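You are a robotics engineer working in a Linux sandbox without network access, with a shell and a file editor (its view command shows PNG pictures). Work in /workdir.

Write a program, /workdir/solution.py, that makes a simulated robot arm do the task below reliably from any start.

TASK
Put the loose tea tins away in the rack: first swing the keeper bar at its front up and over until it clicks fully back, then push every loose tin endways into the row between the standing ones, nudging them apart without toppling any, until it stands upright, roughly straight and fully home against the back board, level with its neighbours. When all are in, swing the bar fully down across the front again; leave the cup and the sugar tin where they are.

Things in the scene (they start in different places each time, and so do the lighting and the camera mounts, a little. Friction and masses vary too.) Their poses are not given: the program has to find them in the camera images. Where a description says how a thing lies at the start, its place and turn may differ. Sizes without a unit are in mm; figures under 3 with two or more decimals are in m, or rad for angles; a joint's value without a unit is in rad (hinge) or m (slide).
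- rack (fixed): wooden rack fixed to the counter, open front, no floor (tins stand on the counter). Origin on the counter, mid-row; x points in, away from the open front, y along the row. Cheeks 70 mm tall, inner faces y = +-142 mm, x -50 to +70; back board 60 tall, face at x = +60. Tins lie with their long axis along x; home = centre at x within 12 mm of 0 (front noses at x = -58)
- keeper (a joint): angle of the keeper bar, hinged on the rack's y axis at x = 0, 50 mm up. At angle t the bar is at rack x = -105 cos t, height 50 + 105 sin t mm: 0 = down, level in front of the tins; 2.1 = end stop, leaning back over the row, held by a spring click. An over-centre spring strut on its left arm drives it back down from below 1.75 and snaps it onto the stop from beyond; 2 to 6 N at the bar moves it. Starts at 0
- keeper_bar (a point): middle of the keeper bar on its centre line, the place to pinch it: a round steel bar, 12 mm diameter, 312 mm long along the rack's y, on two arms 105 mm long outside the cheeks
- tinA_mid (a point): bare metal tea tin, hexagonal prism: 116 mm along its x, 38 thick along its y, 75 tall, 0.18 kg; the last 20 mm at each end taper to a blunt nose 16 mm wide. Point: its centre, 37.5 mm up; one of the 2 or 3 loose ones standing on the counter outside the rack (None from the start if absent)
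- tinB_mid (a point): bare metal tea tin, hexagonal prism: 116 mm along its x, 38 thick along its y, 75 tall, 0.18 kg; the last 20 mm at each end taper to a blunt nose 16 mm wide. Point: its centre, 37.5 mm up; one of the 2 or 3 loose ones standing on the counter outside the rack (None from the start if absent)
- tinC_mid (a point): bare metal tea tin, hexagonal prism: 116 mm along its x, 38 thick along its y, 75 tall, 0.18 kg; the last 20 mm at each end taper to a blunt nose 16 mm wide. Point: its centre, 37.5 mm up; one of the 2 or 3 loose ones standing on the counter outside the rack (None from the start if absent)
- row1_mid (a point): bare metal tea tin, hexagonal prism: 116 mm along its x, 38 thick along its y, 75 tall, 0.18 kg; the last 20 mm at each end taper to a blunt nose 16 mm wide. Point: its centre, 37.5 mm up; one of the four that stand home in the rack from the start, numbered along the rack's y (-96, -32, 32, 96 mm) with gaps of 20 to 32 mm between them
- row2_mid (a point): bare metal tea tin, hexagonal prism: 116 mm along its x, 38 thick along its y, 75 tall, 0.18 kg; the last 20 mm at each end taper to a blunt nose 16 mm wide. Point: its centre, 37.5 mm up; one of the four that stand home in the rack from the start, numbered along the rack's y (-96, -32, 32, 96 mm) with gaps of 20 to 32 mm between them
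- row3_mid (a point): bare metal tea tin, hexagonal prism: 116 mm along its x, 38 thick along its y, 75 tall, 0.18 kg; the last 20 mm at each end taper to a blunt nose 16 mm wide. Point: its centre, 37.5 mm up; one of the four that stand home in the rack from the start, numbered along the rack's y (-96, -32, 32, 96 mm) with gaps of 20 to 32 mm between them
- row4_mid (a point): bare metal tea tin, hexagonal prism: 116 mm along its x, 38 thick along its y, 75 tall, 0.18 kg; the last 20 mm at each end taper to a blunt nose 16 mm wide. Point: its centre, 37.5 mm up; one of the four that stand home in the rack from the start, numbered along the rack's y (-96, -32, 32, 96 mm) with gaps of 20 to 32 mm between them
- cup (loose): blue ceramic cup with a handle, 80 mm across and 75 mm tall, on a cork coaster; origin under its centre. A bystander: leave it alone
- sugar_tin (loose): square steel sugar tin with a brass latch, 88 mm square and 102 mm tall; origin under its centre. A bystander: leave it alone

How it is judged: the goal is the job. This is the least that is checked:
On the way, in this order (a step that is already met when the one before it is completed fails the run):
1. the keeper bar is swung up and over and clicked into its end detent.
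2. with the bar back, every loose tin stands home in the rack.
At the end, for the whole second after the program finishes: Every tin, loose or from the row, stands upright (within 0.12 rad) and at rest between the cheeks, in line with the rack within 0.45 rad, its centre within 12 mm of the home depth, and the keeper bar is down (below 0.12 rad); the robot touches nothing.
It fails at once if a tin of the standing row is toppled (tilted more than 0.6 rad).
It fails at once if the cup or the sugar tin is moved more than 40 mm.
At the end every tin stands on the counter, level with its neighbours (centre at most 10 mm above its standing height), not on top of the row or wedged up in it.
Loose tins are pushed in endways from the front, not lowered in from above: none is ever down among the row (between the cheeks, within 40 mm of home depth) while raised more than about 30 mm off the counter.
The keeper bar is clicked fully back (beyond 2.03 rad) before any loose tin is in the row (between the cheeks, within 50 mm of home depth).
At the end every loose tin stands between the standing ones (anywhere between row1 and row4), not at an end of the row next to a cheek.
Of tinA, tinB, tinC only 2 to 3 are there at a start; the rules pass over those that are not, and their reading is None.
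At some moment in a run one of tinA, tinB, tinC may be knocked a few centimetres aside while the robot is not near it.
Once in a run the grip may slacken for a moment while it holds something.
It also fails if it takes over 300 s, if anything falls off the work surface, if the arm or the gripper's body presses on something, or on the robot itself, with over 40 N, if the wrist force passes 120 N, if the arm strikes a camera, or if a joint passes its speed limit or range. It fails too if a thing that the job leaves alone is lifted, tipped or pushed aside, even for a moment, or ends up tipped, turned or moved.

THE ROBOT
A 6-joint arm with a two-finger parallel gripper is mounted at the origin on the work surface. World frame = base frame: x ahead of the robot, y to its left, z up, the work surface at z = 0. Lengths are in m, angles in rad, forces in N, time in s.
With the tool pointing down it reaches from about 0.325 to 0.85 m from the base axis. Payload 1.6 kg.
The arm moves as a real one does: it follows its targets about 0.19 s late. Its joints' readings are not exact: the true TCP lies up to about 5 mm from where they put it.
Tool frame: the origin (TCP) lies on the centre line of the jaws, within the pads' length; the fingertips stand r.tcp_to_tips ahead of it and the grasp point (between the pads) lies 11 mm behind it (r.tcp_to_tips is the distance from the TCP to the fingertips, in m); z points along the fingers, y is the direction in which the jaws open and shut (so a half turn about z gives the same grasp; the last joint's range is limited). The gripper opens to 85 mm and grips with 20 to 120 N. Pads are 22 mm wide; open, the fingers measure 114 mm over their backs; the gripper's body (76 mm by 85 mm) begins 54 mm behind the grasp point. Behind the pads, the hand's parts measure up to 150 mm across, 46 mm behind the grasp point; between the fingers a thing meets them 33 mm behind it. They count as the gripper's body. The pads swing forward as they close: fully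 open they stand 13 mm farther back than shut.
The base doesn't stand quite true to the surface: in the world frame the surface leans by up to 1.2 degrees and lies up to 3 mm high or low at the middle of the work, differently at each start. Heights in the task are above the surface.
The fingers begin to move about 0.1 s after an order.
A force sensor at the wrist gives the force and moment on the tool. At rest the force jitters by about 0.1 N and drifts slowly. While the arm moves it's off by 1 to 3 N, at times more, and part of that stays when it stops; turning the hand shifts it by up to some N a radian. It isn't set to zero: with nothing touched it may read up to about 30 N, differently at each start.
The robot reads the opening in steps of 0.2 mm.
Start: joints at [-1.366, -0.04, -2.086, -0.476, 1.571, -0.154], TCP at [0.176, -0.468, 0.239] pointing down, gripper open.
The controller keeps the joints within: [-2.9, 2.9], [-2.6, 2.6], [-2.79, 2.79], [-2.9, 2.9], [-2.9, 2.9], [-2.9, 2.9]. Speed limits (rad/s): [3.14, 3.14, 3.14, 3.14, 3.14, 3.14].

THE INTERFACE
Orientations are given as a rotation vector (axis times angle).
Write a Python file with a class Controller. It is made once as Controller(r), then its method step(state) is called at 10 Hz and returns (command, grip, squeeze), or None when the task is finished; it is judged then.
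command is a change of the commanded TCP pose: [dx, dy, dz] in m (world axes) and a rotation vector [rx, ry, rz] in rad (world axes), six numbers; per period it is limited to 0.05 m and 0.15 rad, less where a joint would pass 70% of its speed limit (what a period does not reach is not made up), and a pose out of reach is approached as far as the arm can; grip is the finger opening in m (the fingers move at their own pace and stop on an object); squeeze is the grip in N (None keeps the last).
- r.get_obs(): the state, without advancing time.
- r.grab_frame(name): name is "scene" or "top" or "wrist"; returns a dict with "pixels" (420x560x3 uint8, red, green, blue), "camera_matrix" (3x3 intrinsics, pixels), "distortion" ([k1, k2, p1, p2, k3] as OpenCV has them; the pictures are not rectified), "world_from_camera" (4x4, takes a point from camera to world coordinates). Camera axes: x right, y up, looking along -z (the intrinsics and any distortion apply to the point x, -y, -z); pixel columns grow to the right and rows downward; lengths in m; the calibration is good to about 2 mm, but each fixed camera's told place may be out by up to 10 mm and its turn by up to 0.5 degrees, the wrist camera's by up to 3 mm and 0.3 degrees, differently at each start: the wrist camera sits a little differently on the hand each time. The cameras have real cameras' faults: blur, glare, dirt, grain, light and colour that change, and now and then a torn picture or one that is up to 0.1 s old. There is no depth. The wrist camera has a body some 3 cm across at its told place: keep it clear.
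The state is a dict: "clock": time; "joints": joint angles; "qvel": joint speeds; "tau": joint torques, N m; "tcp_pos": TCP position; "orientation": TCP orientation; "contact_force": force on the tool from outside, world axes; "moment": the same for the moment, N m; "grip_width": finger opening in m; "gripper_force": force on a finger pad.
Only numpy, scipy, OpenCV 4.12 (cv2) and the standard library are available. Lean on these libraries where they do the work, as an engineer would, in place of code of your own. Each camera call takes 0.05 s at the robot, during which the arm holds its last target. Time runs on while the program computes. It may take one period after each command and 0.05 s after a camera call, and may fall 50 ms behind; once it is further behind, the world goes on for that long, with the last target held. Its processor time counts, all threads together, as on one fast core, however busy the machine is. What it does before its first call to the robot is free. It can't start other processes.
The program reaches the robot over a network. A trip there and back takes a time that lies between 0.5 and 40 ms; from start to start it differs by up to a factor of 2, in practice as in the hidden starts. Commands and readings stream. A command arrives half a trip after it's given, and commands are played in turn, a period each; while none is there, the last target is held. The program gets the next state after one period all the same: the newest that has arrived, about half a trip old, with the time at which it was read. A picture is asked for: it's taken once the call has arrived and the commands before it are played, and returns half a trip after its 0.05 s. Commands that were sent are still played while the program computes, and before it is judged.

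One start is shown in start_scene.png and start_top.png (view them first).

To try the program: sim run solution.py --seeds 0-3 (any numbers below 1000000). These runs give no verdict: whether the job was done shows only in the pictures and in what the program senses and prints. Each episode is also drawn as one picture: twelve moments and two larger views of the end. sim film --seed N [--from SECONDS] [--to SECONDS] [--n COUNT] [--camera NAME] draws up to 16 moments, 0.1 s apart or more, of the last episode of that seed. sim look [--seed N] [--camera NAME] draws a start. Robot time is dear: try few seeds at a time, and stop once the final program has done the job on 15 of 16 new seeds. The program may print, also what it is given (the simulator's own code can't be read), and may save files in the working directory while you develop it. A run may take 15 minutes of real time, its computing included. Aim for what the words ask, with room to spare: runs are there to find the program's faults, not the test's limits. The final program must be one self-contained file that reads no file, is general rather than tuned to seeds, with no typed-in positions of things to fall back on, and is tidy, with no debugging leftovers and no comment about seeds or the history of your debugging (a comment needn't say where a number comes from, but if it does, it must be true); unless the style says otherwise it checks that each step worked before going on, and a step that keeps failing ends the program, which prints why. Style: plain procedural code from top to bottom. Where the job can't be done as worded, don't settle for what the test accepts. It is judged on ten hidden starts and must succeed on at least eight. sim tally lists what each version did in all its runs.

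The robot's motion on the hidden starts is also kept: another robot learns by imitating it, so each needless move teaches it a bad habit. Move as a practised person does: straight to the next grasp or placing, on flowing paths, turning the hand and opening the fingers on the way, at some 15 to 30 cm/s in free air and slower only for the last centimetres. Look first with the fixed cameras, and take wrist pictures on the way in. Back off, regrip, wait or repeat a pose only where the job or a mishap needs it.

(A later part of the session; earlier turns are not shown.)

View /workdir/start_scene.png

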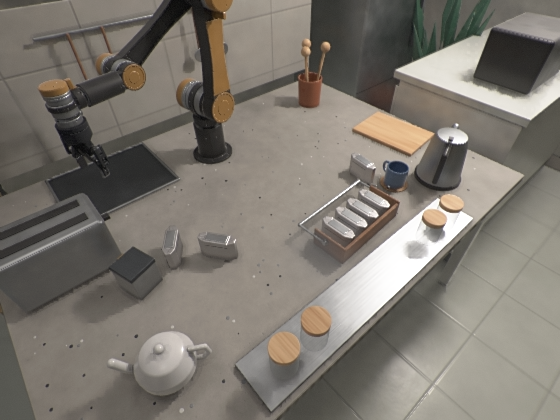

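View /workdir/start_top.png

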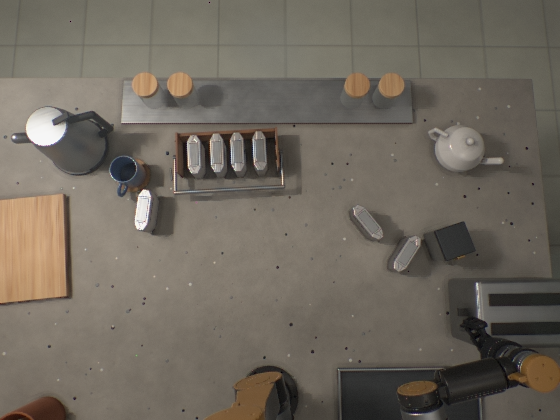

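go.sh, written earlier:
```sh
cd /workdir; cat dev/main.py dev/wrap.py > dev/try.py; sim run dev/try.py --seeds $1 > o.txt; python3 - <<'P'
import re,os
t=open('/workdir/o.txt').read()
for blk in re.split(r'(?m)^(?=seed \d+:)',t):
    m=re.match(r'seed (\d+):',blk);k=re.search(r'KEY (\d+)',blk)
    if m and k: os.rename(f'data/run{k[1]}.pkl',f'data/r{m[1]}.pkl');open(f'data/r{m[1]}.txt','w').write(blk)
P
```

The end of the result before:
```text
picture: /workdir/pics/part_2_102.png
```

```bash
cd /workdir/dev; python3 - <<'P'
s=open('main.py').read()
def rep(a,b):
    global s
    assert s.count(a)==1,a
    s=s.replace(a,b)
rep("0.175, 0.115, 0.050, 0.046","0.175, 0.115, 0.050, 0.054")
rep("FAST, MEDIUM, SLOW = 0.28, 0.14, 0.06","FAST, MEDIUM, SLOW, CREEP = 0.28, 0.14, 0.06, 0.007")
rep("""        if ahead > home - 0.0045:
            yield from steer(arm, place(home + 0.007), 0.012)
        else:
            yield from steer(arm, place(home - 0.004), 0.025 if wedging else SLOW)
""","""        if ahead > home - 0.0050:
            yield from steer(arm, place(home + 0.007), CREEP)
        else:
            yield from steer(arm, place(home - 0.0045), 0.025 if wedging else SLOW)
""")
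rep("(7 if reached > home - 0.005 else 22)","(5.5 if reached > home - 0.007 else 18)")
open('main.py','w').write(s)
P
bash go.sh 102,105; cat ../o.txt | grep -v option | cut -c1-170; python3 dips.py 102 105
```

```text
seed 102: stopped at 45.59 s: the arm or the gripper's body pressed on something with over 40 N (gripper body on tinC_c2) (45.59 s, 0.83 s of it while the program compute
  peaks (forces smoothed over 0.04 s; joint_speed as a share of its limit): {'wrist_N': 69.02, 'joint_speed': 0.35}
  printed:
    KEY 349690
    3.2 row fit [ 0.5102  0.1062 -0.0111 -0.0603] 1.0
    3.5 row fit [ 0.5093  0.1056 -0.0084 -0.0586] 0.8761061946902655
    7.9 swing 2.0757908303917167 give [-0.0017  0.      0.0018] touch -0.0017165248080861172
    8.2 loose 3 hidden set() new set()
    10.5 tin fit [ 0.3893  0.3872 -0.008  -0.0248] 0.7155941724777222 0.8804347826086957
    10.8 tin fit [ 0.3899  0.3873 -0.0067 -0.0257] 0.7155271768569946 0.8260869565217391
    11.8 KNOCK 0.04344883568455235
    11.8 loose 2 hidden set() new set()
    11.8   row top [-1 -96 0.00] [-0 -33 0.00] [-0 33 -0.00] [0 96 0.01]
    12.0 slot 1 2 0.0001 0.0001
    15.1 loose 2 hidden set() new set()
    18.1 push 0.0023 [-8.4783 -0.3091  3.9717]
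    18.9   row wrist [2 -98 -0.02] [3 -45 0.04] [3 -3 -0.01] [2 38 -0.05] [1 97 0.00]
    20.5 tin fit [ 0.4584 -0.1868 -0.0138  0.4937] 0.7586469650268555 1.0
    20.8 tin fit [ 0.4584 -0.186  -0.0134  0.5082] 0.8287389874458313 0.9891304347826086
    21.8 loose 1 hidden set() new set()
    21.8   row top [-0 -96 0.00] [0 -45 0.05] [1 -3 0.00] [0 37 -0.05] [-0 96 0.01]
    22.1 slot 0 1 -0.072 -0.079
    25.4 loose 1 hidden set() new set()
    27.4 push 0.0026 [-16.8756  -0.6323  11.3143]
    28.2   row wrist [4 -117 0.13] [3 -77 0.14] [3 -33 -0.02] [3 8 0.01] [3 45 -0.03] -
    30.0 tin fit [ 0.5298 -0.3074 -0.0161  0.3407] 0.7199314832687378 1.0
    30.3 tin fit [ 0.53   -0.307  -0.0156  0.3457] 0.7652331590652466 1.0
    31.2 loose 0 hidden set() new set()
    31.2   row top [0 -118 0.14] [-0 -79 0.13] [1 -34 -0.03] [0 4 -0.04] [0 42 -0.04] [-0 96 0.01]
    31.5 slot 2 5 0.0699 0.079
    35.8 loose 0 hidden set() new set()
    38.5 push 0.0024 [-27.2446  -3.7128  21.7234]
    39.3   row wrist - - [2 -44 0.04] [2 -3 0.05] [1 35 0.04] [-2 76 0.05] [1 121 -0.09]
    40.2   row wrist [1 -121 0.09] [1 -81 0.10] [1 -41 0.03] [4 -1 0.02] [1 37 0.04] [-4 77 0.04] [4 121 -0.11]
    42.8 The keeper bar was missed or slipped; taking it again.
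seed 105: ran (53.85 s, 0.69 s of it while the program computed)
  peaks (forces smoothed over 0.04 s; joint_speed as a share of its limit): {'wrist_N': 48.69, 'joint_speed': 0.33}
  printed:
    KEY 357982
    2.9 row fit [ 0.5836 -0.0195 -0.0013 -0.0054] 0.9955156950672646
    3.1 row fit [ 0.5827 -0.0202  0.0014 -0.0047] 0.9307359307359307
    7.7 swing 2.092806144502773 give [0.0022 0.     0.0017] touch 0.0024355621160905283
    8.0 loose 3 hidden set() new set()
    9.9 tin fit [ 0.3557 -0.2901  0.0002 -1.6005] 0.8322299718856812 1.0
    10.2 tin fit [ 0.3559 -0.2897 -0.0011 -1.5934] 0.8334792852401733 1.0
    11.2 loose 2 hidden set() new set()
    11.2   row top [-0 -96 0.01] [0 -32 0.01] [0 31 0.01] [0 97 0.00]
    11.4 slot 1 2 -0.0003 -0.0003
    15.2 loose 2 hidden set() new set()
    17.9 push 0.0021 [-6.766  -0.6732  3.5891]
    18.8   row wrist [2 -99 0.00] [3 -44 0.06] [3 -3 -0.02] [3 37 -0.05] [2 95 -0.00]
    20.8 tin fit [ 0.4368  0.4325 -0.0039  0.3133] 0.6911388635635376 0.7282608695652174
    21.1 tin fit [ 0.4368  0.4321 -0.0037  0.3071] 0.7607269883155823 0.7608695652173914
    22.1 loose 1 hidden set() new set()
    22.1   row top [-0 -96 0.01] [1 -42 0.07] [1 -0 -0.02] [1 40 -0.05] [0 97 0.00]
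    22.4 slot 2 4 0.0708 0.0776
    25.9 loose 1 hidden set() new set()
    28.5 push 0.0013 [-7.2712 -0.7848  3.7695]
    29.3   row wrist - [2 -44 0.06] [3 -4 -0.01] [2 33 -0.05] [2 74 -0.03] [2 115 -0.14]
    31.7 tin fit [ 0.5091 -0.4331 -0.0018 -1.246 ] 0.7836256623268127 1.0
    32.0 tin fit [ 0.5093 -0.4328 -0.0018 -1.2337] 0.8207820057868958 0.9891304347826086
    32.9 loose 0 hidden set() new set()
    32.9   row top [-0 -96 0.01] [1 -42 0.07] [1 -0 0.00] [2 38 -0.01] [-27 82 -0.15] [0 119 -0.15]
    33.1 slot 0 1 -0.0711 -0.079
    37.6 loose 0 hidden set() new set()
    41.1 push 0.0028 [-7.3813 -0.0927  3.6342]
    41.9   row wrist [3 -119 0.13] [4 -78 0.05] [3 -38 -0.03] [4 1 0.00] [3 39 -0.00] - -
    41.9   row wrist [3 -119 0.13] [4 -78 0.05] [3 -38 -0.01] [3 1 -0.00] [3 38 -0.02] [-25 81 -0.15] -
    41.9 A tin stands out of the row; pushing it home.
    45.2 push 0.0011 [-8.5381 -1.426   3.4185]
    46.0   row wrist - - [2 -39 -0.01] [2 -1 -0.02] [2 35 -0.05] [2 78 -0.11] [2 117 -0.09]
    46.9   row wrist - [0 -79 0.05] [1 -39 -0.02] [1 -1 -0.02] [1 38 -0.02] [0 79 -0.12] -
    51.4 swing 0.020650949281189684 give [-0.0001  0.      0.0014] touch 0.0
    52.5   row top [1 -117 0.13] [1 -76 0.06] [1 -35 0.00] [1 1 -0.01] [1 40 -0.02] [1 82 -0.10] [1 120 -0.10]
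    52.5 Done: put away 3 tins.
seed 102 drawn, picture: /workdir/pics/film_94_102.png
seed 105 drawn, picture: /workdir/pics/film_94_105.png
2 run
102 {'open_keeper': 38, 'fetch': 3, 'carry': 25, 'push_home': 70, 'close_keeper': 56} [(6.4, 'ove_keeper/swing_bar', [(25, 11.3), (17, 11.7), (11, 12.1), (6, 12.1), (27, 11.3), (27, 11.3), (26, 11.3), (26, 11.3)]), (6.5, 'ove_keeper/swing_bar', [(17, 11.7), (11, 12.1), (6, 12.1), (27, 11.3), (27, 11.3), (26, 11.3), (26, 11.3), (26, 11.3)]), (6.6, 'ove_keeper/swing_bar', [(11, 12.1), (6, 12.1), (27, 11.3), (27, 11.3), (26, 11.3), (26, 11.3), (26, 11.3), (26, 11.3)]), (45.2, 'ove_keeper/swing_bar', [(21, 31.8), (14, 16.6), (0, 1.7), (0, 0.0), (0, 8.3)])]
105 {'open_keeper': 50, 'fetch': 2, 'carry': 10, 'push_home': 13, 'close_keeper': 12, 'other': 0} [(6.7, 'ove_keeper/swing_bar', [(28, 11.2), (7, 11.7), (7, 11.7), (27, 11.2), (27, 11.2), (27, 11.2), (27, 11.2), (28, 11.2)])]
```

```bash
cd /workdir/dev; python3 lg.py 102 34.0 46 | cut -c1-130; python3 lg.py 102 26 27.8 | cut -c1-130; python3 lg.py 102 3.5 8.3 | cut -c1-130
```

```bash
cd /workdir; sim film --seed 102 --from 37.6 --to 45.5 --n 12 --camera scene
```

```text
34.04 c -166.3   62.4   56.1 h0.00 m -168.3    2.0   58.9 F  -0.2  -0.4  -2.1 w 37.6 g 45 put_tins_away/carry_in
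34.14 c -157.7   68.1   55.9 h0.00 m -165.8   24.0   58.7 F   0.1  -0.0  -2.2 w 37.6 g 45 put_tins_away/carry_in
34.24 c -149.0   69.6   55.7 h0.00 m -161.7   42.2   58.6 F  -0.7   0.7  -1.9 w 37.6 g 45 put_tins_away/carry_in
34.34 c -142.5   69.9   55.5 h0.00 m -155.7   54.8   58.4 F  -0.2   0.5  -1.3 w 37.6 g 45 put_tins_away/carry_in
34.44 c -136.6   70.2   55.3 h0.00 m -148.2   62.2   58.3 F   0.1   0.7  -1.9 w 37.6 g 45 put_tins_away/carry_in
34.54 c -130.8   70.7   55.0 h-0.00 m -140.2   65.8   58.1 F   0.1   0.1  -1.8 w 37.6 g 45 put_tins_away/carry_in
34.64 c -125.0   71.6   54.7 h-0.00 m -133.4   67.8   57.9 F  -0.3  -0.2  -1.8 w 37.6 g 45 put_tins_away/carry_in
34.74 c -119.3   72.8   54.4 h0.00 m -127.1   68.8   57.6 F   0.0  -0.1  -1.9 w 37.6 g 45 put_tins_away/carry_in
34.84 c -113.6   74.2   54.1 h0.00 m -121.0   69.4   57.4 F   0.1  -0.2  -1.7 w 37.6 g 45 put_tins_away/carry_in
34.94 c -107.9   75.6   53.8 h0.00 m -114.9   69.6   57.1 F  -0.1   0.1  -2.3 w 37.6 g 45 put_tins_away/carry_in
35.04 c -102.2   76.8   53.5 h0.00 m -109.0   70.7   56.8 F  -1.4  -0.7  -1.8 w 37.6 g 45 put_tins_away/carry_in
35.14 c  -96.4   77.9   53.3 h0.00 m -103.6   73.0   56.5 F  -1.0   0.9  -2.1 w 37.6 g 45 put_tins_away/carry_in
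35.24 c  -90.6   78.5   53.2 h0.00 m  -98.0   74.4   56.1 F  -1.6   1.1  -1.9 w 37.6 g 45 put_tins_away/carry_in
35.34 c  -84.7   78.9   53.1 h0.00 m  -92.2   75.6   55.9 F  -2.0   1.4  -1.8 w 37.6 g 45 put_tins_away/carry_in
35.44 c  -78.9   79.0   53.1 h0.00 m  -85.9   76.0   55.9 F  -0.5  -0.2  -2.0 w 37.6 g 45 put_tins_away/carry_in
35.54 c  -76.0   79.0   53.1 h0.00 m  -79.9   76.2   55.7 F  -0.2  -0.0  -2.1 w 37.6 g 45 put_tins_away/carry_in
35.64 c  -76.0   79.0   53.1 h0.00 m  -74.2   76.5   55.6 F  -0.1  -0.6  -1.7 w 37.6 g 45 put_tins_away/carry_in/wait
35.74 c  -76.0   79.0   53.1 h0.00 m  -69.3   76.8   55.6 F   0.1  -0.6  -2.2 w 37.6 g 45 put_tins_away/carry_in/wait
35.84 c  -76.0   79.0   53.1 h0.00 m  -66.5   76.8   55.5 F  -0.3  -0.4  -1.9 w 37.6 g 45 ns_away/carry_in/let_go/wait
36.08 c  -84.4   79.0   53.2 h0.00 m  -65.2   78.2   55.7 F  -0.9   0.7   0.1 w 48.0 g 1 el_row/push_home/glide/steer
36.17 c  -98.4   79.0   53.4 h0.00 m  -65.1   78.1   55.7 F  -1.4   1.5   0.8 w 48.0 g 1 el_row/push_home/glide/steer
36.27 c -112.4   79.0   53.7 h0.00 m  -67.0   77.2   55.1 F   0.1   0.2  -0.3 w 48.0 g 0 el_row/push_home/glide/steer
36.38 c -124.2   79.0   53.9 h0.00 m  -74.2   75.3   54.9 F   0.1  -0.5  -0.1 w 48.0 g 0 el_row/push_home/glide/steer
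36.48 c -130.0   79.0   54.0 h0.00 m  -86.1   75.7   55.3 F  -0.1  -0.3   0.2 w 48.0 g 0 ay/level_row/push_home/steer
36.58 c -130.0   79.0   54.0 h0.00 m  -99.1   76.8   55.5 F  -1.0   0.2  -0.2 w 48.0 g 0 ay/level_row/push_home/steer
36.67 c -130.0   79.0   54.0 h0.00 m -109.6   77.5   55.8 F  -0.4  -0.5  -0.0 w 39.7 g 0 ay/level_row/push_home/steer
36.77 c -124.0   79.0   54.0 h0.00 m -115.4   77.5   56.0 F  -0.5  -0.0  -0.3 w 24.8 g 0 ay/level_row/push_home/steer
36.88 c -118.0   79.0   54.0 h0.00 m -117.6   77.5   56.3 F  -0.1  -0.3  -0.7 w 15.5 g 19 ay/level_row/push_home/steer
36.98 c -115.5   79.0   54.0 h0.00 m -117.4   77.6   56.4 F  -1.5  -0.2  -1.1 w 15.5 g 19 ay/level_row/push_home/steer
37.08 c -113.0   79.0   54.0 h0.00 m -113.5   77.9   56.8 F  -0.8  -0.2  -1.5 w 15.5 g 18 ay/level_row/push_home/steer
37.17 c -110.5   79.0   54.0 h0.00 m -109.3   77.8   56.6 F  -3.8  -0.9  -0.7 w 15.5 g 19 ay/level_row/push_home/steer
37.27 c -108.0   79.0   54.0 h0.00 m -105.7   77.8   56.6 F  -1.3  -0.5  -1.1 w 15.5 g 19 ay/level_row/push_home/steer
37.38 c -105.5   79.0   54.0 h0.00 m -102.5   77.7   56.6 F  -1.2  -0.2  -1.0 w 15.5 g 19 ay/level_row/push_home/steer
37.48 c -103.0   79.0   54.0 h0.00 m  -99.9   77.6   56.6 F  -1.0  -0.1  -0.9 w 15.5 g 19 ay/level_row/push_home/steer
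37.58 c -100.5   79.0   54.0 h0.00 m  -97.3   77.6   56.5 F  -0.8  -0.7  -1.1 w 15.5 g 19 ay/level_row/push_home/steer
37.67 c  -98.0   79.0   54.0 h0.00 m  -94.7   77.5   56.5 F  -1.3  -0.1  -0.8 w 15.5 g 19 ay/level_row/push_home/steer
37.77 c  -95.5   79.0   54.0 h0.00 m  -92.2   77.5   56.5 F  -1.1   0.1  -0.9 w 15.5 g 19 ay/level_row/push_home/steer
37.88 c  -93.0   79.0   54.0 h0.00 m  -89.8   77.5   56.4 F  -0.9   0.1  -0.9 w 15.5 g 19 ay/level_row/push_home/steer
37.98 c  -87.0   79.0   54.0 h0.00 m  -87.3   77.5   56.5 F  -0.9  -0.0  -0.5 w 15.5 g 19 ay/level_row/push_home/steer
38.08 c  -81.0   79.0   54.0 h0.00 m  -84.8   77.5   56.4 F  -1.3  -0.0  -0.8 w 15.5 g 19 ay/level_row/push_home/steer
38.17 c  -75.0   79.0   54.0 h0.00 m  -81.2   77.5   56.4 F  -0.8  -0.1  -0.3 w 15.5 g 19 ay/level_row/push_home/steer
38.27 c  -71.5   79.0   54.0 h0.00 m  -76.2   77.6   56.4 F  -0.9   0.3  -1.0 w 15.5 g 18 ay/level_row/push_home/steer
38.38 c  -70.8   79.0   54.0 h0.00 m  -70.5   77.6   56.4 F  -0.4  -0.0  -1.2 w 15.5 g 19 ay/level_row/push_home/steer
38.48 c  -69.6   79.0   54.0 h0.00 m  -66.6   77.6   55.8 F -27.8  -3.8  21.4 w 15.5 g 27 y/level_row/push_home/recoil
38.58 c  -77.2   79.0   57.4 h0.00 m  -66.1   77.9   55.1 F -49.1  -9.1  39.9 w 15.5 g 44 el_row/push_home/glide/steer
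38.67 c  -81.4   79.0   68.4 h0.00 m  -65.7   78.2   54.5 F -55.0  -9.8  42.6 w 15.5 g 54 ay/level_row/push_home/steer
38.77 c  -81.6   79.0   86.9 h0.00 m  -66.0   78.0   54.9 F -22.1  -0.6   4.3 w 15.5 g 42 ay/level_row/push_home/steer
38.88 c  -80.9   79.0  106.9 h0.00 m  -66.9   77.5   60.0 F  -3.5   0.5  -3.1 w 15.5 g 20 ay/level_row/push_home/steer
38.98 c  -80.3   79.0  126.9 h0.00 m  -67.7   77.0   71.8 F  -0.5   0.5  -2.1 w 14.0 g 19 ay/level_row/push_home/steer
39.08 c  -79.6   79.0  146.9 h0.00 m  -69.2   76.5   87.1 F  -1.3  -0.3  -0.9 w 6.8 g 0 ay/level_row/push_home/steer
39.17 c  -79.0   79.0  162.5 h0.00 m  -68.8   76.5  105.7 F   0.6   0.1   0.2 w 0.0 g 0 ay/level_row/push_home/steer
39.27 c  -76.0   77.4  174.1 h-0.03 m  -68.1   76.7  125.2 F  -0.4  -0.6  -0.5 w 0.0 g 0 close_keeper/steer
39.46 c  -70.7   74.4  181.5 h-0.09 m  -67.0   77.1  155.1 F   0.5  -0.1   0.6 w 0.0 g 0 close_keeper/steer
39.56 c  -62.9   69.8  184.4 h-0.18 m  -66.9   76.7  163.9 F  -0.6   0.5  -0.2 w 8.3 g 0 close_keeper/steer
39.66 c  -53.2   63.9  183.3 h-0.30 m  -64.0   75.3  173.0 F   0.2  -0.0   0.2 w 23.2 g 0 close_keeper/steer
39.76 c  -43.5   58.1  182.1 h-0.42 m  -58.8   72.4  179.9 F  -0.1   0.2   0.4 w 38.2 g 0 close_keeper/steer
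39.86 c  -33.8   52.2  181.0 h-0.53 m  -51.3   68.1  184.3 F   0.5   0.1   0.6 w 40.1 g 0 close_keeper/steer
39.96 c  -24.1   46.4  179.8 h-0.65 m  -42.6   62.8  185.1 F   0.0  -0.1   0.2 w 40.1 g 0 close_keeper/steer
40.06 c  -14.4   40.6  178.7 h-0.76 m  -33.4   57.0  184.5 F   0.5  -0.4   0.1 w 40.1 g 0 close_keeper/steer
40.16 c   -4.6   34.7  177.5 h-0.88 m  -24.1   51.1  183.3 F   0.0  -0.1  -0.2 w 40.1 g 0 close_keeper/glide/steer
40.34 c    5.1   28.9  176.3 h-1.00 m   -8.3   40.3  181.3 F   0.9  -0.6   0.3 w 40.1 g 0 close_keeper/glide/steer
40.44 c   14.8   23.0  175.2 h-1.11 m   -2.3   37.3  180.5 F  -0.5  -0.0   0.7 w 40.1 g 0 close_keeper/glide/steer
40.54 c   24.5   17.2  174.0 h-1.23 m    5.7   33.0  179.6 F  -1.1   0.1  -0.3 w 40.1 g 0 close_keeper/glide/steer
40.64 c   34.2   11.3  172.9 h-1.35 m   14.8   27.5  178.6 F  -0.1   0.3   0.1 w 40.1 g 0 close_keeper/glide/steer
40.74 c   42.1    6.6  171.9 h-1.44 m   24.4   21.8  177.5 F  -0.5  -0.6   0.5 w 40.1 g 0 close_keeper/glide/steer
40.84 c   47.9    3.1  171.2 h-1.51 m   34.2   16.0  176.6 F   0.3   0.7   0.6 w 40.1 g 0 close_keeper/glide/steer
40.94 c   51.6    0.9  170.8 h-1.55 m   43.5   10.5  175.7 F  -0.1   0.2   0.3 w 40.1 g 0 close_keeper/glide/steer
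41.04 c   53.6   -0.4  163.5 h-1.58 m   51.2    5.8  174.7 F   0.3   0.6  -0.5 w 40.1 g 0 eper/swing_bar/descend/steer
41.14 c   53.6   -0.4  150.1 h-1.58 m   57.2    2.1  174.0 F  -0.1   0.3   0.4 w 40.1 g 0 eper/swing_bar/descend/steer
41.24 c   53.3   -0.2  136.2 h-1.57 m   61.0   -0.4  171.1 F  -0.2  -0.0   0.7 w 40.1 g 0 eper/swing_bar/descend/steer
41.34 c   53.1   -0.0  127.5 h-1.57 m   64.3   -1.6  164.9 F   0.2  -0.1   1.1 w 40.1 g 0 eper/swing_bar/descend/steer
41.44 c   53.0   -0.0  125.6 h-1.57 m   65.4   -1.9  154.0 F   0.8  -0.0   0.0 w 40.1 g 0 eper/swing_bar/descend/steer
41.54 c   53.0   -0.0  125.6 h-1.57 m   65.2   -2.0  142.3 F   0.1   0.3  -0.1 w 40.1 g 0 _keeper/swing_bar/pinch/wait
41.64 c   53.0   -0.0  125.6 h-1.57 m   64.8   -1.9  134.3 F   0.0  -0.3  -0.5 w 40.1 g 0 _keeper/swing_bar/pinch/wait
41.74 c   53.0   -0.0  125.6 h-1.57 m   64.4   -1.7  130.5 F -28.2  -3.4  25.5 w 31.8 g 15 _keeper/swing_bar/pinch/wait
41.84 c   53.0   -0.0  125.6 h-1.57 m   64.0   -1.7  130.3 F -34.6  -4.0  31.2 w 31.0 g 17 _keeper/swing_bar/pinch/wait
41.94 c   53.0   -0.0  125.6 h-1.57 m   64.1   -1.7  130.3 F -34.9  -4.2  30.7 w 31.0 g 17 _keeper/swing_bar/pinch/wait
42.04 c   53.0   -0.0  125.6 h-1.57 m   64.0   -1.7  130.3 F -35.4  -3.8  30.8 w 31.0 g 17 _keeper/swing_bar/pinch/wait
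42.14 c   53.0   -0.0  125.6 h-1.57 m   64.1   -1.7  130.3 F -35.8  -3.8  31.2 w 31.0 g 18 _keeper/swing_bar/pinch/wait
42.24 c   53.0   -0.0  125.6 h-1.57 m   64.1   -1.7  130.3 F -35.8  -4.0  31.4 w 31.0 g 18 _keeper/swing_bar/pinch/wait
42.34 c   53.0   -0.0  125.6 h-1.57 m   64.1   -1.7  130.3 F -36.2  -3.9  31.6 w 31.0 g 18 _keeper/swing_bar/pinch/wait
42.44 c   53.0   -0.0  125.6 h-1.57 m   64.1   -1.7  130.3 F -35.9  -3.8  31.5 w 31.0 g 18 _keeper/swing_bar/pinch/wait
42.54 c   53.0   -0.0  125.6 h-1.57 m   64.1   -1.7  130.3 F -36.0  -4.2  31.7 w 31.0 g 18 _keeper/swing_bar/pinch/wait
42.64 c   53.0   -0.0  125.6 h-1.57 m   64.1   -1.7  130.3 F -36.1  -4.0  31.6 w 31.0 g 18 _keeper/swing_bar/pinch/wait
42.74 c   53.0   -0.0  125.6 h-1.57 m   64.1   -1.7  130.3 F -36.0  -4.1  31.3 w 31.0 g 18 keeper/swing_bar/let_go/wait
42.84 c   53.0   -0.0  134.0 h-1.57 m   64.1   -1.7  130.3 F -36.1  -3.8  31.6 w 31.0 g 18 move_keeper/rise/glide/steer
42.94 c   53.0   -0.0  150.8 h-1.57 m   64.2   -2.0  129.2 F   0.3  -0.2  -0.6 w 38.9 g 0 move_keeper/rise/glide/steer
43.04 c   53.0   -0.0  165.1 h-1.57 m   63.1   -1.9  128.9 F  -0.2  -0.1  -1.2 w 40.1 g 0 move_keeper/rise/glide/steer
43.14 c   45.7    0.0  175.2 h-1.57 m   63.0   -1.7  136.8 F  -0.1  -0.2  -0.2 w 40.1 g 0 eper/move_keeper/glide/steer
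43.24 c   31.5    0.0  180.6 h-1.57 m   63.7   -1.6  150.2 F   0.4  -0.1   0.1 w 40.1 g 0 eper/move_keeper/glide/steer
43.34 c   10.7    0.0  180.8 h-1.57 m   61.7   -1.8  163.2 F   0.9   0.3  -0.2 w 40.1 g 0 eper/move_keeper/glide/steer
43.44 c  -16.2    0.0  175.1 h-1.57 m   56.0   -2.4  174.8 F   1.2   0.5   0.9 w 40.1 g 0 eper/move_keeper/glide/steer
43.54 c  -43.5    0.0  168.9 h-1.57 m   42.8   -3.3  180.6 F   0.4   0.4   0.5 w 40.1 g 0 eper/move_keeper/glide/steer
43.64 c  -67.6    0.0  163.5 h-1.57 m   22.8   -4.3  180.8 F  -0.1   0.1   0.6 w 40.1 g 0 eper/move_keeper/glide/steer
43.74 c  -85.8    0.0  159.4 h-1.57 m   -1.6   -4.0  177.4 F  -0.3  -0.3   1.0 w 40.1 g 0 eper/move_keeper/glide/steer
43.84 c  -98.1    0.0  156.6 h-1.57 m  -27.1   -2.9  172.4 F   0.0  -0.3  -0.7 w 40.1 g 0 eper/move_keeper/glide/steer
43.94 c -104.4    0.0  147.9 h-1.57 m  -50.1   -2.0  167.4 F  -1.1  -0.3  -1.3 w 40.1 g 0 eper/swing_bar/descend/steer
44.04 c -104.5   -0.0  133.9 h-1.57 m  -68.4   -2.0  163.3 F  -1.2   0.5  -0.1 w 40.1 g 0 eper/swing_bar/descend/steer
44.14 c -104.6    0.0  119.9 h-1.57 m  -80.9   -1.9  158.2 F  -1.0  -0.0   0.6 w 40.1 g 0 eper/swing_bar/descend/steer
44.24 c -104.7    0.0  105.9 h-1.57 m  -87.5   -1.9  150.2 F  -0.4  -0.1   0.6 w 40.1 g 0 eper/swing_bar/descend/steer
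44.34 c -104.7    0.0   91.9 h-1.57 m  -90.1   -1.9  138.4 F  -0.0   0.3   0.1 w 40.1 g 0 eper/swing_bar/descend/steer
44.44 c -104.8    0.0   77.9 h-1.57 m  -91.1   -1.9  125.0 F   0.4  -0.4   0.1 w 40.1 g 0 eper/swing_bar/descend/steer
44.54 c -104.9    0.0   63.9 h-1.57 m  -91.5   -1.9  111.2 F   0.3   0.7  -0.9 w 40.1 g 0 eper/swing_bar/descend/steer
44.64 c -104.9    0.0   49.9 h-1.57 m  -91.6   -2.0   97.3 F  -0.1   0.3   0.1 w 40.1 g 0 eper/swing_bar/descend/steer
44.74 c -105.0    0.0   39.2 h-1.57 m  -91.7   -1.9   83.3 F  -0.5  -0.0   0.1 w 40.1 g 0 eper/swing_bar/descend/steer
44.84 c -105.0    0.0   35.0 h-1.57 m  -91.7   -1.9   69.3 F  -0.2   0.4  -0.1 w 40.1 g 0 eper/swing_bar/descend/steer
44.94 c -105.0    0.0   35.0 h-1.57 m  -92.0   -2.0   56.2 F  -0.4  -0.8  -0.4 w 40.1 g 0 _keeper/swing_bar/pinch/wait
45.04 c -105.0    0.0   35.0 h-1.57 m  -90.9   -1.7   48.2 F -35.9  -4.5  43.1 w 39.9 g 28 _keeper/swing_bar/pinch/wait
45.14 c -105.0    0.0   35.0 h-1.57 m  -86.7   -1.6   48.5 F -11.7  -4.8  42.4 w 31.8 g 21 _keeper/swing_bar/pinch/wait
45.24 c -105.1    0.0   35.0 h-1.57 m  -84.6   -1.9   46.5 F  -2.7  -0.7  29.8 w 16.6 g 14 keeper/move_keeper/swing_bar
45.34 c -105.1    0.0   35.0 h-1.57 m  -88.2   -1.3   42.9 F   0.4   0.5  13.4 w 1.7 g 0 keeper/swing_bar/let_go/wait
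45.44 c -105.1    0.0   35.0 h-1.57 m  -92.1   -1.7   39.1 F   0.0   0.1   0.0 w 0.0 g 0 keeper/swing_bar/let_go/wait
45.54 c -105.1    0.0   35.0 h-1.57 m  -93.2   -1.6   38.1 F -14.7  -0.6   7.0 w 8.3 g 0 keeper/swing_bar/let_go/wait
26.00 c -130.0  -79.0   54.0 h0.00 m  -86.6  -80.3   55.5 F   0.0   0.1  -0.6 w 48.0 g 0 ay/level_row/push_home/steer
26.10 c -130.0  -79.0   54.0 h0.00 m  -99.1  -80.3   55.7 F  -1.0   0.7   0.1 w 48.0 g 0 ay/level_row/push_home/steer
26.20 c -130.0  -79.0   54.0 h0.00 m -109.4  -80.2   55.9 F  -0.2  -0.1  -0.3 w 39.7 g 0 ay/level_row/push_home/steer
26.30 c -124.0  -79.0   54.0 h0.00 m -115.3  -80.3   56.1 F  -0.3   0.2   0.2 w 24.8 g 0 ay/level_row/push_home/steer
26.40 c -118.0  -79.0   54.0 h0.00 m -117.5  -80.4   56.3 F  -0.1  -0.1   0.2 w 9.6 g 0 ay/level_row/push_home/steer
26.50 c -112.0  -79.0   54.0 h0.00 m -117.0  -80.5   56.6 F  -0.4   0.3   0.1 w 0.0 g 0 ay/level_row/push_home/steer
26.60 c -106.0  -79.0   54.0 h0.00 m -113.1  -80.9   56.8 F  -3.3  -0.5   1.6 w 0.0 g 1 ay/level_row/push_home/steer
26.70 c -100.0  -79.0   54.0 h0.00 m -107.7  -81.7   56.7 F  -2.6  -0.1   0.9 w 0.0 g 1 ay/level_row/push_home/steer
26.80 c  -94.0  -79.0   54.0 h0.00 m -101.7  -81.7   56.7 F  -2.6  -0.3   1.0 w -0.0 g 1 ay/level_row/push_home/steer
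26.90 c  -88.0  -79.0   54.0 h0.00 m  -95.6  -81.4   56.7 F  -1.3  -0.6   0.9 w -0.0 g 1 ay/level_row/push_home/steer
27.00 c  -82.0  -79.0   54.0 h0.00 m  -89.5  -81.1   56.6 F  -1.9  -0.2   0.5 w -0.0 g 1 ay/level_row/push_home/steer
27.10 c  -76.0  -79.0   54.0 h0.00 m  -83.6  -80.8   56.5 F  -1.9  -0.1   0.5 w -0.0 g 1 ay/level_row/push_home/steer
27.20 c  -71.5  -79.0   54.0 h0.00 m  -77.6  -80.7   56.5 F  -1.2   0.1   0.4 w -0.0 g 1 ay/level_row/push_home/steer
27.30 c  -70.8  -79.0   54.0 h0.00 m  -71.6  -80.7   56.5 F  -1.1  -0.4   0.8 w -0.0 g 1 ay/level_row/push_home/steer
27.40 c  -69.4  -79.0   54.0 h0.00 m  -66.4  -80.6   56.3 F -17.2  -0.4  11.6 w -0.0 g 10 y/level_row/push_home/recoil
27.50 c  -77.0  -79.0   57.4 h0.00 m  -66.4  -80.2   54.0 F -29.6   0.0  14.6 w -0.0 g 15 el_row/push_home/glide/steer
27.60 c  -81.2  -79.0   68.4 h0.00 m  -66.4  -79.9   52.8 F -38.7  -0.3  19.3 w 0.0 g 20 ay/level_row/push_home/steer
27.70 c  -81.4  -79.0   86.9 h0.00 m  -66.5  -79.9   53.4 F -18.9   0.2   0.3 w -0.0 g 10 ay/level_row/push_home/steer
27.80 c  -80.8  -79.0  106.9 h0.00 m  -67.0  -79.8   59.9 F  -4.6  -0.4  -2.3 w 0.0 g 2 ay/level_row/push_home/steer
3.51 c  -96.8    1.4  144.6 h-1.56 m  -94.1    0.7  175.1 F   0.1   0.4   0.5 w 40.1 g 0 eper/swing_bar/descend/steer
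3.69 c  -97.6    1.2  130.6 h-1.56 m  -95.7    0.9  163.2 F  -0.2   0.1   0.4 w 40.1 g 0 eper/swing_bar/descend/steer
3.79 c  -98.5    1.0  116.6 h-1.56 m  -95.8    0.9  156.7 F   0.2   0.4   0.9 w 40.1 g 0 eper/swing_bar/descend/steer
3.89 c  -99.3    0.8  102.7 h-1.57 m  -96.5    0.8  145.6 F   0.3  -0.3   0.2 w 40.1 g 0 eper/swing_bar/descend/steer
3.99 c -100.1    0.7   88.7 h-1.57 m  -97.3    0.7  132.7 F   0.3   0.1   0.0 w 40.1 g 0 eper/swing_bar/descend/steer
4.09 c -100.9    0.5   74.7 h-1.57 m  -98.0    0.6  119.0 F   0.4  -0.4   0.5 w 40.1 g 0 eper/swing_bar/descend/steer
4.19 c -101.8    0.3   60.7 h-1.57 m  -98.8    0.4  105.1 F  -0.1   0.5   0.7 w 40.1 g 0 eper/swing_bar/descend/steer
4.29 c -102.6    0.1   46.8 h-1.57 m  -99.7    0.3   91.2 F  -0.3   0.8   0.2 w 40.1 g 0 eper/swing_bar/descend/steer
4.39 c -103.1    0.0   37.5 h-1.57 m -100.5    0.2   77.3 F   0.5   0.2   0.3 w 40.1 g 0 eper/swing_bar/descend/steer
4.49 c -103.3   -0.0   35.0 h-1.57 m -101.3    0.1   63.3 F   0.8  -0.3  -0.4 w 40.1 g 0 eper/swing_bar/descend/steer
4.59 c -103.3   -0.0   35.0 h-1.57 m -102.4   -0.1   50.7 F  -0.1   0.5  -0.6 w 40.1 g 0 _keeper/swing_bar/pinch/wait
4.69 c -103.3   -0.0   35.0 h-1.57 m -103.2   -0.2   42.1 F  -0.1   0.0  -0.7 w 40.1 g 0 _keeper/swing_bar/pinch/wait
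4.79 c -103.3   -0.0   35.0 h-1.57 m -103.6   -0.3   38.0 F   0.3   0.2  -0.6 w 31.8 g 0 _keeper/swing_bar/pinch/wait
4.89 c -103.3   -0.0   35.0 h-1.57 m -103.7   -0.3   36.5 F   0.1   0.1   0.1 w 16.6 g 0 _keeper/swing_bar/pinch/wait
4.99 c -103.5   -0.0   37.6 h-1.57 m -104.6   -0.3   36.1 F -18.0  -0.1  20.4 w 11.3 g 27 keeper/move_keeper/swing_bar
5.09 c -103.5   -0.0   42.9 h-1.57 m -104.6   -0.3   36.1 F -18.3  -0.1  21.0 w 11.3 g 27 keeper/move_keeper/swing_bar
5.19 c -102.8   -0.0   50.8 h-1.57 m -104.7   -0.4   36.2 F  -7.3   1.8   7.6 w 11.3 g 26 keeper/move_keeper/swing_bar
5.29 c -101.3   -0.0   58.9 h-1.57 m -104.8   -0.4   38.2 F   6.4   4.3  -6.0 w 11.3 g 25 keeper/move_keeper/swing_bar
5.39 c  -99.2   -0.0   66.9 h-1.57 m -104.7   -0.4   43.0 F   6.7   2.6  -6.4 w 11.3 g 25 keeper/move_keeper/swing_bar
5.49 c  -96.5   -0.0   74.7 h-1.57 m -104.0   -0.5   49.7 F   6.8   1.8  -7.1 w 11.3 g 25 keeper/move_keeper/swing_bar
5.59 c  -93.2   -0.0   82.2 h-1.57 m -102.8   -0.6   57.0 F   5.3   0.7  -7.4 w 11.3 g 25 keeper/move_keeper/swing_bar
5.69 c  -89.4   -0.0   89.5 h-1.57 m -101.1   -0.6   64.5 F   4.9   1.3  -7.1 w 11.3 g 24 keeper/move_keeper/swing_bar
5.79 c  -85.0   -0.0   96.6 h-1.57 m  -98.9   -0.7   71.8 F   3.4   1.2  -7.6 w 11.3 g 24 keeper/move_keeper/swing_bar
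5.89 c  -80.2   -0.0  103.4 h-1.57 m  -96.2   -0.7   78.9 F   1.2  -0.1  -6.5 w 11.3 g 24 keeper/move_keeper/swing_bar
5.99 c  -75.0   -0.0  109.9 h-1.57 m  -93.1   -0.8   85.7 F  -3.8  -0.8  -4.6 w 11.3 g 24 keeper/move_keeper/swing_bar
6.09 c  -69.4   -0.0  116.0 h-1.57 m  -89.6   -0.8   92.2 F  -9.2  -1.7  -2.2 w 11.3 g 24 keeper/move_keeper/swing_bar
6.19 c  -63.2   -0.0  122.0 h-1.57 m  -85.5   -0.8   98.6 F -15.6  -2.4   3.8 w 11.3 g 25 keeper/move_keeper/swing_bar
6.29 c  -59.3   -0.0  125.7 h-1.57 m  -80.8   -0.8  105.0 F -25.2  -3.5  11.8 w 11.3 g 25 keeper/move_keeper/swing_bar
6.39 c  -57.9   -0.0  127.4 h-1.57 m  -75.0   -0.8  111.7 F -31.4  -3.8  20.3 w 11.7 g 17 keeper/move_keeper/swing_bar
6.49 c  -54.2   -0.0  130.4 h-1.57 m  -68.1   -0.8  118.6 F -21.0  -3.2  16.8 w 12.1 g 11 keeper/move_keeper/swing_bar
6.59 c  -48.1   -0.0  134.5 h-1.57 m  -63.6   -0.8  122.8 F -11.2  -1.8   7.5 w 12.1 g 6 keeper/move_keeper/swing_bar
6.69 c  -39.4   -0.0  138.6 h-1.57 m  -61.2   -0.8  124.9 F -10.3  -0.8   3.2 w 11.3 g 27 keeper/move_keeper/swing_bar
6.79 c  -28.0   -0.0  142.7 h-1.57 m  -57.4   -0.7  127.7 F -11.9  -1.0   4.9 w 11.3 g 27 keeper/move_keeper/swing_bar
6.89 c  -14.3   -0.0  145.6 h-1.57 m  -51.3   -0.7  131.9 F  -7.3  -1.3  -0.7 w 11.3 g 26 keeper/move_keeper/swing_bar
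6.99 c   -0.4   -0.0  146.7 h-1.57 m  -42.0   -0.6  137.0 F -10.9  -1.1   6.5 w 11.3 g 26 keeper/move_keeper/swing_bar
7.09 c   13.4   -0.0  146.1 h-1.57 m  -29.9   -0.5  142.1 F -10.1  -1.5  11.6 w 11.3 g 26 keeper/move_keeper/swing_bar
7.19 c   27.1   -0.0  143.5 h-1.57 m  -16.5   -0.3  145.7 F  -7.0  -1.0   7.4 w 11.3 g 26 keeper/move_keeper/swing_bar
7.29 c   40.3   -0.0  139.1 h-1.57 m   -3.6   -0.1  146.4 F  -5.8  -0.9   4.6 w 11.3 g 26 keeper/move_keeper/swing_bar
7.39 c   49.7   -0.0  134.6 h-1.57 m    9.6    0.0  145.3 F  -4.2   1.4   2.0 w 11.3 g 26 keeper/move_keeper/swing_bar
7.49 c   53.0   -0.0  132.8 h-1.57 m   23.1    0.2  143.0 F  -3.2   2.1   1.3 w 11.3 g 26 keeper/move_keeper/swing_bar
7.59 c   53.0   -0.0  132.7 h-1.57 m   35.1    0.4  139.3 F  -1.9   3.0   0.1 w 11.3 g 26 keeper/move_keeper/swing_bar
7.69 c   53.0   -0.0  132.7 h-1.57 m   43.5    0.5  135.5 F  -1.9   5.1  -0.6 w 11.3 g 26 keeper/swing_bar/let_go/wait
7.79 c   53.0   -0.0  132.7 h-1.57 m   48.1    0.5  133.5 F  -1.3   5.6  -0.9 w 11.3 g 26 keeper/swing_bar/let_go/wait
7.89 c   53.0   -0.0  141.1 h-1.57 m   50.8   -0.5  133.3 F   0.4   0.2   0.1 w 19.7 g 0 open_keeper/rise/glide/steer
7.99 c   53.0   -0.0  157.9 h-1.57 m   51.9   -1.1  133.4 F  -0.0   0.1  -0.4 w 34.6 g 0 open_keeper/rise/glide/steer
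8.09 c   53.0   -0.0  169.6 h-1.57 m   52.1   -1.1  134.7 F  -0.1  -0.2  -1.3 w 40.1 g 0 open_keeper/rise/glide/steer
8.19 c   49.7    4.3  178.0 h-1.55 m   52.2   -1.1  142.9 F   0.5   0.1  -0.4 w 40.1 g 0 /fetch/come_down/glide/steer
```

```text
picture: /workdir/pics/part_3_102.png
```

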